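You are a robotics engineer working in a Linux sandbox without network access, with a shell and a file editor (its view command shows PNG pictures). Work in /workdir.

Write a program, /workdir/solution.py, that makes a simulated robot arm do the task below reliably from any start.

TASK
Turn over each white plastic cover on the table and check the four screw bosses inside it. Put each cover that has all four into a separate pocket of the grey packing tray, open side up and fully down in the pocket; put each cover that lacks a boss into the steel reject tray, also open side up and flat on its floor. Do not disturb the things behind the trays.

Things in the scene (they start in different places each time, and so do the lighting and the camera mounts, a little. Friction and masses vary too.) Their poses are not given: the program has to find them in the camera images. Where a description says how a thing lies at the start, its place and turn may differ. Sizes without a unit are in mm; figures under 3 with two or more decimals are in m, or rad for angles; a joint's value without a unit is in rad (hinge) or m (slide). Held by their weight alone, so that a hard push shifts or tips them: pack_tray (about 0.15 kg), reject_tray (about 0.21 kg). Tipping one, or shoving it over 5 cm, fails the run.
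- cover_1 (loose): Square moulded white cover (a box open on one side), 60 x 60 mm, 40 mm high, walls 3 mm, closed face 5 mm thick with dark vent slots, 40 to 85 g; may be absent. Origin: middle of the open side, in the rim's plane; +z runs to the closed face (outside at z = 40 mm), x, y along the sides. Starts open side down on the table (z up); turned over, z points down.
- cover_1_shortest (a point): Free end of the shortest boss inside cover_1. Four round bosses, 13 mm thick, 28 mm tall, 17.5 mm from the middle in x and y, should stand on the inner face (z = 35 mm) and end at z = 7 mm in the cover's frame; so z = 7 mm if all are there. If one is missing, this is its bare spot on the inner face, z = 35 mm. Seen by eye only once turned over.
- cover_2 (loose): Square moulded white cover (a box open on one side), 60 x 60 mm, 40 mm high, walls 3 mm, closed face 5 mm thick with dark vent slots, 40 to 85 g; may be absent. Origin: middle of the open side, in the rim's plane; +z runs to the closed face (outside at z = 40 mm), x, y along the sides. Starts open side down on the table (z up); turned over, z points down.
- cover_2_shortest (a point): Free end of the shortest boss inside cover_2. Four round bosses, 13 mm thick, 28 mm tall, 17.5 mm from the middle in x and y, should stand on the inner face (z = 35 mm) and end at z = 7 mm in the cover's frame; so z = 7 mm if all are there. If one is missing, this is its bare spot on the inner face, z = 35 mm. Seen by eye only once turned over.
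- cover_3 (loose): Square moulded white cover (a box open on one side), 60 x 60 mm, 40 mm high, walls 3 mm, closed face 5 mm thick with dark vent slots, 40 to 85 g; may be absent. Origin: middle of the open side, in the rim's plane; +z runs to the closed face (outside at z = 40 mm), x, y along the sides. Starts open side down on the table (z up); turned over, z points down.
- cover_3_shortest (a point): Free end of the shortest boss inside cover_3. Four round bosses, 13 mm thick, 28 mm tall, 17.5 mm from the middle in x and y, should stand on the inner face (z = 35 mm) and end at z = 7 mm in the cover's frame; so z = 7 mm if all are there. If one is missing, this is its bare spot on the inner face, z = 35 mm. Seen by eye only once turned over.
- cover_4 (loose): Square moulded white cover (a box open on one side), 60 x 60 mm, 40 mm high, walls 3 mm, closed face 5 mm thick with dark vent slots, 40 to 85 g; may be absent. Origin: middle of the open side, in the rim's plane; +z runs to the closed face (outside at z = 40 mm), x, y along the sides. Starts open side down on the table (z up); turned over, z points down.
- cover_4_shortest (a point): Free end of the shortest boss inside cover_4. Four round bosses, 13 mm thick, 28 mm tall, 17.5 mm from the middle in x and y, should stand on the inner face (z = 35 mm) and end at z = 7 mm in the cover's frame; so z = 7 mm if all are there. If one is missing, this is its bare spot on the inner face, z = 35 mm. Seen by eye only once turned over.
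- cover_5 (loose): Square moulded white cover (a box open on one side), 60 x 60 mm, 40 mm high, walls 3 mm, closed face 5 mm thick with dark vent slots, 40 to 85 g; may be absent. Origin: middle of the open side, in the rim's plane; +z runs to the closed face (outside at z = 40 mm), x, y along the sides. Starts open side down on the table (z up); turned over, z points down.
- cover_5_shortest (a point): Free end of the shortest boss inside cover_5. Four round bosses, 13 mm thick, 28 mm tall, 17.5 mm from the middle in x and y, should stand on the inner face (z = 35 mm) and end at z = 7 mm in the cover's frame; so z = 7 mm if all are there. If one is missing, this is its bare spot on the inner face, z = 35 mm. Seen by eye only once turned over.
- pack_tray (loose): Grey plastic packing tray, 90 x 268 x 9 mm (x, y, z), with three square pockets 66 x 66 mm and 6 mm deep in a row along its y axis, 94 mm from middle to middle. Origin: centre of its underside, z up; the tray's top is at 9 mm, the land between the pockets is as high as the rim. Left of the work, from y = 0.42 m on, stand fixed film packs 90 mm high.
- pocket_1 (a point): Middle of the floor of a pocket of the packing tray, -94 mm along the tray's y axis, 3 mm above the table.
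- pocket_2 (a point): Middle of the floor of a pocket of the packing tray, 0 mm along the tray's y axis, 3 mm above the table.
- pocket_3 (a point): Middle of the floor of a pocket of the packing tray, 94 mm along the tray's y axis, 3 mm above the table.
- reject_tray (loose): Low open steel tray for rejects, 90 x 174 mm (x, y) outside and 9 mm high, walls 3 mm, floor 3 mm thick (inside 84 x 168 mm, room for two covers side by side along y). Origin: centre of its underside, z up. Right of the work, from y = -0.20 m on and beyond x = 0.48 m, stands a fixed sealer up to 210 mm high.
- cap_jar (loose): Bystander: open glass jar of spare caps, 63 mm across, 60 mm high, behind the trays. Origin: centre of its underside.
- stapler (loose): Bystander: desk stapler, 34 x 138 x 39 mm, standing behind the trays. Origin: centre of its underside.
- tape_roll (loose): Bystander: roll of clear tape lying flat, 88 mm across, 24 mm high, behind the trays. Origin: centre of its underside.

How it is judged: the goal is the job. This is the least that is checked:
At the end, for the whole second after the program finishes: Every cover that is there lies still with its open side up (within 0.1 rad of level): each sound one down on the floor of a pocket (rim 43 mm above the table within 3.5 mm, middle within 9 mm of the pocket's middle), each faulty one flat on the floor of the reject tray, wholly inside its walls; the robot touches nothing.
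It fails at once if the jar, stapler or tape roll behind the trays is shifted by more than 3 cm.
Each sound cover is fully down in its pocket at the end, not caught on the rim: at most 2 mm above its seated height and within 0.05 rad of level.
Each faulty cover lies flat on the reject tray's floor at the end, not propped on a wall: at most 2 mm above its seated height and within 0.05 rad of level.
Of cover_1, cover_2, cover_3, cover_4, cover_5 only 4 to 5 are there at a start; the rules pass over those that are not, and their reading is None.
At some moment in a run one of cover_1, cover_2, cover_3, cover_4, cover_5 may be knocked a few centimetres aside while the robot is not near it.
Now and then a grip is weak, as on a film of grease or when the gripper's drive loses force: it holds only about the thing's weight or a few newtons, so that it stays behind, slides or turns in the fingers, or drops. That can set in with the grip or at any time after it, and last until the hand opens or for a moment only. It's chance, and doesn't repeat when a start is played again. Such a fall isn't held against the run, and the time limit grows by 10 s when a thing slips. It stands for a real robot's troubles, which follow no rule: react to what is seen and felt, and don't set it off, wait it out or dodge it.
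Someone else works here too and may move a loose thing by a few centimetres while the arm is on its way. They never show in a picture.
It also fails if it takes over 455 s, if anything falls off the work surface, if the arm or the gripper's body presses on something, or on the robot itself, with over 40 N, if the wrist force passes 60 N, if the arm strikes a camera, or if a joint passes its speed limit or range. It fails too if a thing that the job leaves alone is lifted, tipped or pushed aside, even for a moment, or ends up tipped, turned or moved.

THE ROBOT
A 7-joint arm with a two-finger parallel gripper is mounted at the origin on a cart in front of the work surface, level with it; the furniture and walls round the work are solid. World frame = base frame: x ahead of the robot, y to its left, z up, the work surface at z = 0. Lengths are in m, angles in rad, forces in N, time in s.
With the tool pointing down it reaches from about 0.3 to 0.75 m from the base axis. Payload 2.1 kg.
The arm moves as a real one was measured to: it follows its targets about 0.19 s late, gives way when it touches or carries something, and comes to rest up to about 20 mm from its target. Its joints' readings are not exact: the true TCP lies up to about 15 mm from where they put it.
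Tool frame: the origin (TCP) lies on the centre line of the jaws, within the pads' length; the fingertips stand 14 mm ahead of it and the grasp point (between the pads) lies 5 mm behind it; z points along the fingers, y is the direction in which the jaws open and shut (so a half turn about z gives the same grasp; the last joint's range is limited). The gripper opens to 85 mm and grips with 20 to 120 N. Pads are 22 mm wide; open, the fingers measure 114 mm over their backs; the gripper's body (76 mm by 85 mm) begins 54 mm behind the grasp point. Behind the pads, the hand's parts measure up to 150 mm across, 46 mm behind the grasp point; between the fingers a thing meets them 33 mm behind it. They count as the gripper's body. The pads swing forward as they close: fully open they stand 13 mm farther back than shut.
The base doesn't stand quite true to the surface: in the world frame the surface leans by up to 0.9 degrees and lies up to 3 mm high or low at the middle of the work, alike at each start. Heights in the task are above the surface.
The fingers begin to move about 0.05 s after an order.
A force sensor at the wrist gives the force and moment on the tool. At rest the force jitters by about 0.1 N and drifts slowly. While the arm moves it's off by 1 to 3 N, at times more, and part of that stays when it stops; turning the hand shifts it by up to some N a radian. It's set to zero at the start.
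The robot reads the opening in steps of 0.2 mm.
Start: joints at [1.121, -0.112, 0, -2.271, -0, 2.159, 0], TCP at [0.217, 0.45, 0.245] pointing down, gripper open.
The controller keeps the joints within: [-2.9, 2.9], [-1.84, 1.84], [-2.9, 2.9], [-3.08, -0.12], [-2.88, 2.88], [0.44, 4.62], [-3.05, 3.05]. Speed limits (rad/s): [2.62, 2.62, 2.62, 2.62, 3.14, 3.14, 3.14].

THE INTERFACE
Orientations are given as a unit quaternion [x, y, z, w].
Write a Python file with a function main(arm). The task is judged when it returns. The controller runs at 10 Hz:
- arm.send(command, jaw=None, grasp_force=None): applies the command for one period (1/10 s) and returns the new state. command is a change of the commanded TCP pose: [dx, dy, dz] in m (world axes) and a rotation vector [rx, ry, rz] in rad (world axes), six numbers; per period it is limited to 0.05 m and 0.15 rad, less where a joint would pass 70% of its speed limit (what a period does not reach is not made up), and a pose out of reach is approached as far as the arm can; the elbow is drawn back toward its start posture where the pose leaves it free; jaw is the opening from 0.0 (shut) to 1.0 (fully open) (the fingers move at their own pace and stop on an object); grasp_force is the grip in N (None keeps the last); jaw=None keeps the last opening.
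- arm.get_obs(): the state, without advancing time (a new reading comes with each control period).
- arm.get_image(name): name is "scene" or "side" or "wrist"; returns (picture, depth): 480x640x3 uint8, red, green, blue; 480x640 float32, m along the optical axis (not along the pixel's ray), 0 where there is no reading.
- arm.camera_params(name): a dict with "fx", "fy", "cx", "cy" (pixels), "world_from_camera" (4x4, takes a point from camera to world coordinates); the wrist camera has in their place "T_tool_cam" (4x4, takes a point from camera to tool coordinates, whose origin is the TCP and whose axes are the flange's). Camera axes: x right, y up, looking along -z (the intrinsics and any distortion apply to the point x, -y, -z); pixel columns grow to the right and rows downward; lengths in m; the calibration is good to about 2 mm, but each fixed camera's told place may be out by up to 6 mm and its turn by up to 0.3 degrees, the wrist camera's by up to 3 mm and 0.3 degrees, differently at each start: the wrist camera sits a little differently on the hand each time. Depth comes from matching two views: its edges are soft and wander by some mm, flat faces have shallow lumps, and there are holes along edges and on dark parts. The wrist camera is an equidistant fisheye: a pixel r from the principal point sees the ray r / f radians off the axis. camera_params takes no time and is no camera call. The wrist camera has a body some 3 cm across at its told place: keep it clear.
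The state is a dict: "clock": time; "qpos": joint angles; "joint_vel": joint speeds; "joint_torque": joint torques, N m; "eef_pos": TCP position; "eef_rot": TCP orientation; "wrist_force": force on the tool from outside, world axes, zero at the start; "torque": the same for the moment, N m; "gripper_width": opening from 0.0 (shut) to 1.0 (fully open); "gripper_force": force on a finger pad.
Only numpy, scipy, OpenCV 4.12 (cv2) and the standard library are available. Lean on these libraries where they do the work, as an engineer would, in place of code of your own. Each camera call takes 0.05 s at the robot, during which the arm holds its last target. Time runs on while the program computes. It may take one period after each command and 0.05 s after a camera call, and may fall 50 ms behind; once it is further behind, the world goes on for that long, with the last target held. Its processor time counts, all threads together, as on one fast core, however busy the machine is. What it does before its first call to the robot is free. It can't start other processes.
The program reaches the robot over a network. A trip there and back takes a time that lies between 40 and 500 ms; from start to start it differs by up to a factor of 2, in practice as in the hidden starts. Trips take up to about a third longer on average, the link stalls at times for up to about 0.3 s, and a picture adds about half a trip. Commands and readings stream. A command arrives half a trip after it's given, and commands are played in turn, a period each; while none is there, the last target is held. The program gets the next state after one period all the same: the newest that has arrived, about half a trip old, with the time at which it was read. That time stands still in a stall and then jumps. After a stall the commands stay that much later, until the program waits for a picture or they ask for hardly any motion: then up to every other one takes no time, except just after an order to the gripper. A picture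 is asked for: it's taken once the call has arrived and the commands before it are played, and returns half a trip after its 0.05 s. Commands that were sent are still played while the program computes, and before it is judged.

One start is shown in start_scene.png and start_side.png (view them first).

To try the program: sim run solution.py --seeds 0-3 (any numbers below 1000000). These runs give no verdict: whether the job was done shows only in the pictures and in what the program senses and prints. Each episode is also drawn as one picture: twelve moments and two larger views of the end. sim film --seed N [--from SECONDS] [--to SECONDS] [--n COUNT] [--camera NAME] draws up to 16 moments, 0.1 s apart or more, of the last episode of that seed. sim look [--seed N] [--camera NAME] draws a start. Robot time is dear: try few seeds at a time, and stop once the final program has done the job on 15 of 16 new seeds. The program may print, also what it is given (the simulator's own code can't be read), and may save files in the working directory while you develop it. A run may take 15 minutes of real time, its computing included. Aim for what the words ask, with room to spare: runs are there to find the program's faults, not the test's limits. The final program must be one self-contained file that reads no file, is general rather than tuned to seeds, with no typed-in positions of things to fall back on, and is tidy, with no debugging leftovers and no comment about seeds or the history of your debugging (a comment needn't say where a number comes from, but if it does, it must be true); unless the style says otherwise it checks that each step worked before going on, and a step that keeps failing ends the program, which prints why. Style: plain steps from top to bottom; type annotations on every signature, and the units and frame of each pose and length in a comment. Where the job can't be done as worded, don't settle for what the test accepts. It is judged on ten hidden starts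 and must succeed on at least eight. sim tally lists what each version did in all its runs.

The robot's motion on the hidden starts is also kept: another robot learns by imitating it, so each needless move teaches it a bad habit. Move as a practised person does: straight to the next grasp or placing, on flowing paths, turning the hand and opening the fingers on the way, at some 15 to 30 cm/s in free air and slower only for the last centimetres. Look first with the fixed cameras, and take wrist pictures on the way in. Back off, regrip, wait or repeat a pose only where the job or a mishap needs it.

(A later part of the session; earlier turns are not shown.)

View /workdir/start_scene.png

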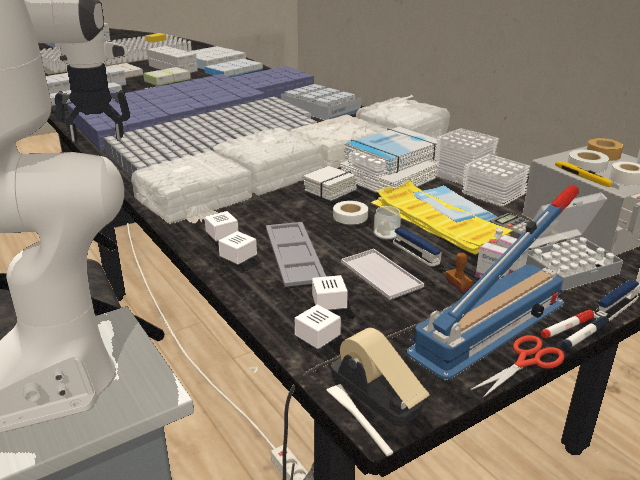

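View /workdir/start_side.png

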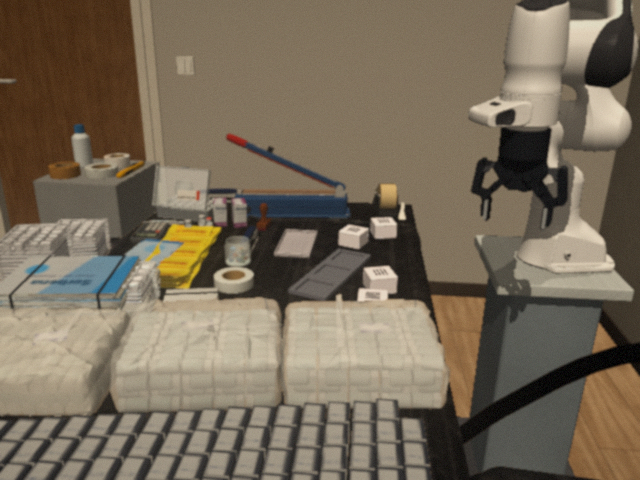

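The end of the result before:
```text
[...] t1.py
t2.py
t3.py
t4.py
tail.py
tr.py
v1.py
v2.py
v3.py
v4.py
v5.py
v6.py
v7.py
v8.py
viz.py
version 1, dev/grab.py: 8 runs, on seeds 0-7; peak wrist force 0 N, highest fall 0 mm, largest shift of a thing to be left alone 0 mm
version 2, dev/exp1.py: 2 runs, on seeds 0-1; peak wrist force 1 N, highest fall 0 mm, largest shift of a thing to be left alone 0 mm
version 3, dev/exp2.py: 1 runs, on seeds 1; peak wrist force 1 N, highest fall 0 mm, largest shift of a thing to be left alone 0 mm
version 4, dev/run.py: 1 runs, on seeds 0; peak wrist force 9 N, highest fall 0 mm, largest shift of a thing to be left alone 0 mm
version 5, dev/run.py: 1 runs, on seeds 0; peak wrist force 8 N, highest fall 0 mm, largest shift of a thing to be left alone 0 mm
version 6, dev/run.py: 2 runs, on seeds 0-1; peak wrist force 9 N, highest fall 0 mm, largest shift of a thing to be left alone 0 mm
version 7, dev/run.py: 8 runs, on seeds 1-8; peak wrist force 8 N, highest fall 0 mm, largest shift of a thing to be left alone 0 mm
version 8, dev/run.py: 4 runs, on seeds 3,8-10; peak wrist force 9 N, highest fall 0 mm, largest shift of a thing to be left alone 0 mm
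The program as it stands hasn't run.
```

```bash
cd /workdir && cat -n solution.py | sed -n 282,378p; cat -n solution.py | sed -n 620,860p
```

```bash
cd /workdir && cat -n solution.py | sed -n '860,$p'
```

```bash
cd /workdir && grep -vE '^\s+\[[0-9.]+\]  +(look|jaws|align|held|sound)' dev/out1.txt | cut -c1-260
```

```text
   282	def thinned(points: Array, count: int) -> Array:
   283	    """At most `count` of the points, evenly picked."""
   284	    return points[np.linspace(0, len(points) - 1, min(count, len(points))).astype(int)]
   285	
   286	
   287	def make_view(images: tuple[Array, Array], params: dict, camera: Array,
   288	              fisheye: bool) -> tuple[View, Array]:
   289	    """The view from a camera at pose `camera` (arm frame), and the arm-to-table transform in it."""
   290	    stride, noise = (2, 0.001) if fisheye else (1, 0.003)
   291	    grey = cv2.cvtColor(images[0], cv2.COLOR_RGB2GRAY)[::stride, ::stride]
   292	    depth = images[1][::stride, ::stride]
   293	    relief = cv2.morphologyEx(depth, cv2.MORPH_GRADIENT, np.ones((2, 2), np.uint8))
   294	    rows, columns = np.nonzero((depth > 0) & (relief < 0.04 * depth) & (depth < 2.2))
   295	    rays = np.column_stack([(columns * stride - params["cx"]) / params["fx"],
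   296	                            (params["cy"] - rows * stride) / params["fy"], -np.ones(len(rows))])
   297	    if fisheye:
   298	        angle = np.maximum(length(rays[:, :2]), 1e-9)
   299	        rays[:, :2] *= (np.tan(angle) / angle)[:, None]
   300	    points = to_parent(camera, rays * depth[rows, columns, None])
   301	    grey = grey[rows, columns].astype(float)
   302	
   303	    # The table is the darker part of what lies low in the work area.
   304	    low = in_work_area(points) & (np.abs(points[:, 2]) < 0.025)
   305	    if low.sum() < 500:
   306	        raise Mishap("the table is not in view")
   307	    table = thinned(points[low & (grey <= np.median(grey[low]))], 1500)
   308	    middle = table.mean(axis=0)
   309	    design = np.column_stack([table[:, :2] - middle[:2], np.ones(len(table))])
   310	    plane = least_squares(lambda p: design @ p - table[:, 2], [0.0, 0.0, np.median(table[:, 2])],
   311	                          jac=lambda p: design.copy(), loss="cauchy", f_scale=noise).x
   312	    rotation = turn(np.array([-plane[1], plane[0], 0.0]), 1.0)
   313	    level = make_pose(rotation, [*middle[:2], 0.0] - rotation @ [*middle[:2], plane[2]])
   314	    points = to_parent(level, points)
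   315	    table_grey = np.percentile(grey[low & (points[:, 2] < noise)], 60)
   316	    return View(points, grey / table_grey, (level @ camera)[:3, 3], noise), level
   317	
   318	
   319	def fit_pose(misfit: Callable[[Array], Array], guess: Array, free: Sequence[int],
   320	             noise: float) -> Array:
   321	    """The pose near `guess` with the least misfits (m). `free` picks the twist's parts to vary."""
   322	    axes = np.diag([0.001, 0.001, 0.001, 0.03, 0.03, 0.03])[list(free)]
   323	    result = least_squares(lambda x: misfit(nudged(guess, (x - 1.0) @ axes)) / noise,
   324	                           np.ones(len(free)), loss="cauchy", x_scale=5.0, diff_step=0.05,
   325	                           ftol=1e-3, max_nfev=20)
   326	    return nudged(guess, (result.x - 1.0) @ axes)
   327	
   328	
   329	def agreement(misfits: Array, tolerance: float) -> Array:
   330	    """From 0 to 1: how well points with these misfits (m) agree, given a `tolerance` (m)."""
   331	    return np.exp(-(misfits / tolerance) ** 2).mean(axis=-1)
   332	
   333	
   334	def ray_crossings(points: Array, eye: Array, z: float) -> Array:
   335	    """x and y (m) where the rays from `eye` to the points cross height `z`, all in one frame."""
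   336	    rays = points - eye
   337	    rise = np.where(np.abs(rays[..., 2:]) < 1e-9, 1e-9, rays[..., 2:])
   338	    return eye[..., :2] + rays[..., :2] * (z - eye[..., 2:]) / rise
   339	
   340	
   341	def cover_misfit(cover: Array, points: Array, eye: Array) -> Array:
   342	    """Distance (m) of each point from what `eye` can see of a cover at pose(s) `cover`."""
   343	    local, eye = to_local(cover, points), to_local(cover, eye[None])
   344	    x, y, z = np.abs(local[..., 0]), np.abs(local[..., 1]), local[..., 2]
   345	    outer = box_distance(local, COVER_HALF)
   346	    cavity = prism_distance(x - CAVITY_HALF, y - CAVITY_HALF, z - INNER_FACE_Z)
   347	    shell = np.maximum(-COVER_HALF[2] - z, -cavity)
   348	    boss = prism_distance(np.hypot(x - BOSS_OFFSET, y - BOSS_OFFSET) - BOSS_RADIUS,
   349	                          np.maximum(BOSS_END_Z - z, z - INNER_FACE_Z))
   350	    entry = np.abs(ray_crossings(local, eye, -COVER_HALF[2]))
   351	    looks_in = (eye[..., 2] < -COVER_HALF[2]) & (np.maximum(entry[..., 0], entry[..., 1]) < 0.030)
   352	    return np.where(looks_in, np.where(np.abs(boss) < np.abs(shell), boss, shell), outer)
   353	
   354	
   355	def seen_through(view: View, cover: Array) -> float:
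   356	    """The share of the rays aimed at a cover's pose that go on past it: near 0 if it is there."""
   357	    rays, aim = view.points - view.eye, cover[:3, 3] - view.eye
   358	    aimed = (rays @ aim) ** 2 > length(rays) ** 2 * (aim @ aim - 0.047 ** 2)
   359	    eye = to_local(cover, view.eye[None])
   360	    rays = to_local(cover, view.points[aimed]) - eye + 1e-12
   361	    half = COVER_HALF - 0.004
   362	    sides = np.array([(-half - eye) / rays, (half - eye) / rays])
   363	    enters, leaves = sides.min(axis=0).max(axis=-1), sides.max(axis=0).min(axis=-1)
   364	    crosses = enters < leaves
   365	    passes = crosses & ((1.0 - leaves) * length(rays) > 0.010 + 3 * view.noise)
   366	    return passes.sum() / max(crosses.sum(), 1)
   367	
   368	
   369	def fit_cover(view: View, points: Array, guesses: Array) -> tuple[Array, float]:
   370	    """The cover pose that suits the points (m) best, from a stack of guesses, and a score to 1."""
   371	    few, many = thinned(points, 90), thinned(points, 700)
   372	    rough = agreement(cover_misfit(guesses, few, view.eye), 0.006)
   373	    best, best_score = guesses[0], -1.0
   374	    for _ in range(3):
   375	        guess = guesses[rough.argmax()]
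   376	        pose = fit_pose(lambda p: cover_misfit(p, many, view.eye), guess, range(6), 1.5 * view.noise)
   377	        score = agreement(cover_misfit(pose, many, view.eye), 2.5 * view.noise)
   378	        score -= seen_through(view, pose)
   620	                                   grasp_force=GRIP_FORCE)
   621	        self.joints, self.goal, self.sent = joints, goal, target
   622	        self.forces.append(self.state["wrist_force"])
   623	        if self.held is not None and not self.grips_cover():
   624	            self.held = None
   625	            raise Mishap("the cover slipped out of the fingers")
   626	
   627	    def move(self, legs: Sequence[tuple[Array, float]], guarded: bool = True) -> None:
   628	        """Flow through legs of (end pose, speed in m/s), rounding the corners. Stops at a bump."""
   629	        corners = np.array([hand_coordinates(pose)
   630	                            for pose in [self.level @ self.goal] + [pose for pose, _ in legs]])
   631	        strides = np.diff(corners, axis=0)
   632	        durations = np.maximum(length(strides[:, :3]) / [speed for _, speed in legs],
   633	                               length(strides[:, 3:]) / TURN_SPEED)
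   634	        times = np.append(0.0, np.cumsum(durations + 1e-6))
   635	        blend = np.hanning(8)[1:-1]
   636	        ticks = PERIOD * np.arange(2 - len(blend), np.ceil(times[-1] / PERIOD) + len(blend))
   637	        path = np.column_stack([np.convolve(np.interp(ticks, times, column), blend / blend.sum(),
   638	                                            "valid") for column in corners.T])
   639	        free_force = np.median(self.forces, axis=0)
   640	        for goal in np.linalg.inv(self.level) @ hand_poses(path):
   641	            self.step(goal)
   642	            pushes = length(np.array(self.forces)[-2:] - free_force)
   643	            if guarded and pushes.min() > BUMP_FORCE:
   644	                raise Mishap("the hand bumped into something")
   645	
   646	    def rest(self, least_periods: int = 0) -> None:
   647	        """Hold the goal until the readings show that the arm has stopped."""
   648	        for count in range(15):
   649	            velocity = jacobian(link_poses(self.state["qpos"])) @ self.state["joint_vel"]
   650	            if count >= least_periods and length(velocity * [1, 1, 1, 0.2, 0.2, 0.2]) < 0.008:
   651	                return
   652	            self.step(self.goal)
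   653	
   654	    def look(self) -> View:
   655	        """A wrist picture, taken as the arm comes to rest; it renews the table frame."""
   656	        for _ in range(4):
   657	            self.step(self.goal)
   658	        images, params = self.arm.get_image("wrist"), self.arm.camera_params("wrist")
   659	        self.state = self.arm.get_obs()
   660	        camera = shifted(self.reading() @ params["T_tool_cam"], self.offset)
   661	        view, level = make_view(images, params, camera, fisheye=True)
   662	        self.level = level @ make_pose(np.eye(3), self.offset)
   663	        missing = twist_between(self.reading(), self.goal)
   664	        if length(missing * [1, 1, 1, 0.2, 0.2, 0.2]) > 0.012:
   665	            self.trim = self.trim + missing
   666	        return view
   667	
   668	    def align(self, view: View, seen: Array, expected: Array) -> Array:
   669	        """Shift the table frame and `view` so that a thing's pose `seen` meets `expected`.
   670	
   671	        That takes up the joint readings' error; a thing that is farther off has been moved.
   672	        Returns the thing's pose in the new frame.
   673	        """
   674	        shift = (expected[:3, 3] - seen[:3, 3]) * [1, 1, 0]
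   675	        if length(shift) > 0.020 or length(self.offset + shift) > 0.022:
   676	            return seen
   677	        self.offset, self.level = self.offset + shift, shifted(self.level, shift)
   678	        view.points, view.eye = view.points + shift, view.eye + shift
   679	        return shifted(seen, shift)
   680	
   681	    def scene_view(self) -> View:
   682	        """A picture from the fixed scene camera."""
   683	        images, params = self.arm.get_image("scene"), self.arm.camera_params("scene")
   684	        self.state = self.arm.get_obs()
   685	        return make_view(images, params, np.asarray(params["world_from_camera"]), fisheye=False)[0]
   686	
   687	    def set_jaws(self, opening: float) -> None:
   688	        """Open or shut the jaws to `opening` (m), and wait until they are there or grip."""
   689	        self.jaw = opening
   690	        for _ in range(20):
   691	            before, clock = self.opening(), self.state["clock"]
   692	            self.step(self.goal)
   693	            stopped = self.state["clock"] > clock and abs(self.opening() - before) < 0.001
   694	            if abs(self.opening() - opening) < 0.006 or (opening == 0.0 and stopped and before < 0.066):
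   695	                return
   696	
   697	
   698	# ---------------------------------------------------------------------------------------------
   699	# Planning
   700	# ---------------------------------------------------------------------------------------------
   701	
   702	def hand_balls(opening: float, held: Optional[Array] = None) -> Array:
   703	    """Rows of x, y, z (tool frame) and radius (m): balls that fill the hand and a held cover."""
   704	    sides = (-1, 1)
   705	    balls = [(0.005 * x, (opening / 2 + 0.007) * y, z, 0.0075)
   706	             for x, y, z in product(sides, sides, (0.001, -0.020))]
   707	    balls += [(0.0, (opening / 2 + 0.015) * y, z, 0.018) for y, z in product(sides, (-0.058, -0.085))]
   708	    balls += [(0.028 * x, y, z, 0.010)
   709	              for x, y, z in product(sides, (-0.03, 0.0, 0.03), (-0.069, -0.095))]
   710	    balls += [(0.0, 0.0, -0.135, 0.048), (0.0, 0.0, -0.200, 0.055), (0.045, 0.045, -0.195, 0.035),
   711	              (-0.066, 0.022, -0.129, 0.024)]
   712	    if held is not None:
   713	        rim = [(x, y, z) for x, y, z in product((-0.025, 0.0, 0.025), (-0.025, 0.0, 0.025),
   714	                                                (-0.015, 0.015)) if x or y]
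   715	        balls += [(*point, 0.006) for point in to_parent(held, np.array(rim))]
   716	    return np.array(balls)
   717	
   718	
   719	@dataclass
   720	class World:
   721	    """What is known of the things on the table."""
   722	    pack: Tray
   723	    reject: Tray
   724	    loose: list[Array]      # poses of the covers that are still to be done
   725	    total: int              # how many covers there are
   726	    near_edge: float        # m, x of the table's edge toward the robot
   727	    clutter: Array          # m, distance to the things round the work, on a grid
   728	
   729	    def trays(self) -> tuple[Tray, Tray]:
   730	        """Both trays."""
   731	        return self.pack, self.reject
   732	
   733	    def tray_for(self, sound: Optional[bool]) -> Optional[Tray]:
   734	        """The tray for a sound or a faulty cover; None if it is not known which it is."""
   735	        return None if sound is None else self.pack if sound else self.reject
   736	
   737	    def urgency(self, cover: Array) -> int:
   738	        """Which loose covers go first: those on a tray or on another, then those begun with."""
   739	        on_tray = any(tray.slab_distance(to_local(tray.pose, cover[None, :3, 3]) * [1, 1, 0]) < 0.015
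   740	                      for tray in self.trays())
   741	        return 2 if on_tray or cover[2, 3] > 0.045 else int(facing(cover) != "down")
   742	
   743	    def finished(self) -> list[Array]:
   744	        """Poses of the covers that lie in their trays."""
   745	        return [tray.cover_at(slot) for tray in self.trays() for slot in tray.filled]
   746	
   747	    def clutter_distance(self, points: Array) -> Array:
   748	        """Distance (m) from points (m) to the things round the work and to the robot's base."""
   749	        cells = ((points - GRID_CORNER) / GRID_CELL).reshape(-1, 3).T
   750	        result = ndimage.map_coordinates(self.clutter, cells, order=1, mode="nearest")
   751	        return np.minimum(result.reshape(points.shape[:-1]), length(points[..., :2]) - 0.12)
   752	
   753	    def distance(self, points: Array, ignored: Any = None) -> Array:
   754	        """Distance (m) from points (m) to everything but the table and one cover or tray."""
   755	        result = self.clutter_distance(points)
   756	        covers = [cover for cover in self.loose + self.finished() if cover is not ignored]
   757	        low = points[..., 2] < max([cover[2, 3] for cover in covers], default=0.0) + 0.085
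   758	        near = points[low]
   759	        distances = [box_distance(to_local(cover, near), COVER_HALF) for cover in covers]
   760	        distances += [tray.slab_distance(to_local(tray.pose, near))
   761	                      for tray in self.trays() if tray is not ignored]
   762	        result[low] = np.minimum.reduce([result[low], *distances])
   763	        return result
   764	
   765	    def clearance(self, tools: Array, balls: Array, ignored: Any = None) -> Array:
   766	        """The least gap (m) round the balls at each tool pose of a stack."""
   767	        return (self.distance(to_parent(tools, balls[:, :3]), ignored) - balls[:, 3]).min(axis=-1)
   768	
   769	
   770	def height_of(tools: Array, balls: Array) -> Array:
   771	    """Height (m) of the balls' lowest point at each tool pose of a stack."""
   772	    return (to_parent(tools, balls[:, :3])[..., 2] - balls[:, 3]).min(axis=-1)
   773	
   774	
   775	def corners_between(start: Array, end: Array, height: float) -> Array:
   776	    """Rows of hand coordinates (m, rad) from above one tool pose to above another.
   777	
   778	    They are at least at `height` (m). For a long turn the hand comes upright first, which keeps
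   779	    the wrist from flipping.
   780	    """
   781	    first, last = hand_coordinates(start), hand_coordinates(end)
   782	    corners = first + np.outer([0.0, 0.3, 0.7, 1.0], last - first)
   783	    if abs(last[3] - first[3]) > 1.0:
   784	        corners[1:3, 3] = first[3] + np.array([0.15, 0.85]) * (last[3] - first[3])
   785	        corners[1:3, 4] = np.clip(corners[1:3, 4], 0.0, 0.1)
   786	    corners[:, 2] = np.maximum(corners[:, 2], height)
   787	    return corners
   788	
   789	
   790	def poses_along(corners: Array) -> Array:
   791	    """A stack of tool poses, a short stride apart, along rows of hand coordinates (m, rad)."""
   792	    rows = [corners[:1]]
   793	    for first, last in zip(corners, corners[1:]):
   794	        strides = max(length(last[:3] - first[:3]) / 0.03, length(last[3:] - first[3:]) / 0.2)
   795	        rows.append(np.linspace(first, last, int(strides) + 2)[1:])
   796	    return hand_poses(np.vstack(rows))
   797	
   798	
   799	def route(world: World, start: Array, end: Array, balls: Array) -> Array:
   800	    """The lowest clear way between two tool poses, as a stack of poses from above one to the other."""
   801	    for height in np.arange(0.055, 0.25, 0.012):
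   802	        corners = corners_between(start, end, height)
   803	        tools = poses_along(corners)
   804	        if min(world.clearance(tools, balls).min(), height_of(tools, balls).min()) > 0.018:
   805	            break
   806	    return hand_poses(corners)
   807	
   808	
   809	def reach(world: World, joints: Array, start: Array, stop: Array, end: Array,
   810	          margin: float = 0.0) -> Optional[Array]:
   811	    """The joints (rad) after going from tool pose `start` by a pause at `stop` to `end`.
   812	
   813	    None if they can't stay within their bounds by `margin` (rad), or near where they start.
   814	    """
   815	    low = np.minimum(JOINTS_LOW + margin, joints - 0.1)
   816	    high = np.maximum(JOINTS_HIGH - margin, joints + 0.1)
   817	    for tool, periods in [*product(poses_along(corners_between(start, stop, 0.085)), [1.5]),
   818	                          (stop, 8.0), (stop, 8.0), (end, 8.0), (end, 8.0)]:
   819	        before, joints = joints, follow(joints, tool, periods)
   820	        if ((joints < low) | (joints > high) | (np.abs(joints - before) > 0.6)).any():
   821	            return None
   822	    links = link_poses(joints)
   823	    if length(twist_between(links[7], end)) > 0.002 or world.distance(links[[4, 6], :3, 3]).min() < 0.09:
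   824	        return None
   825	    return joints
   826	
   827	
   828	def reach_to_grasp(world: World, joints: Array, start: Array, tool: Array,
   829	                   margin: float) -> Optional[Array]:
   830	    """`reach` for taking a cover at tool pose `tool`."""
   831	    return reach(world, joints, start, backed_off(tool, LOOK_BACK), tool, margin)
   832	
   833	
   834	def effort(start: Array, end: Array) -> float:
   835	    """What a move between two tool poses costs, in m of travel."""
   836	    change = hand_coordinates(end) - hand_coordinates(start)
   837	    return float(length(change[:3]) + 0.12 * abs(change[3]))
   838	
   839	
   840	def tightness(clearance: Array, ample: float, least: float = 0.003) -> Array:
   841	    """What a clearance (m) between `ample` and `least` (m) costs, in m of travel."""
   842	    cost = 20.0 * np.maximum(0.0, ample - clearance) + 200.0 * np.maximum(0.0, 0.003 - clearance)
   843	    return np.where(clearance < least, np.inf, cost)
   844	
   845	
   846	@dataclass
   847	class Grasp:
   848	    """A way to take a cover."""
   849	    cover: Array       # the cover's pose
   850	    tool: Array        # the tool's pose
   851	    end_lean: float    # rad, the hand's lean when it sets the cover down
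   852	    finishes: bool     # whether the open side is then up
   853	    cost: float        # m of travel
   854	    opening: float = JAW_OPEN  # m, on the way in
   855	
   856	
   857	def grasps_of(cover: Array) -> Iterator[Grasp]:
   858	    """All ways to take a cover at this pose, each with the cost of its kind."""
   859	    up, state = nearest_axis(cover, UP), facing(cover)
   860	    for jaws in (sign * cover[:3, i] for i in (0, 1) for sign in (1, -1)):
```

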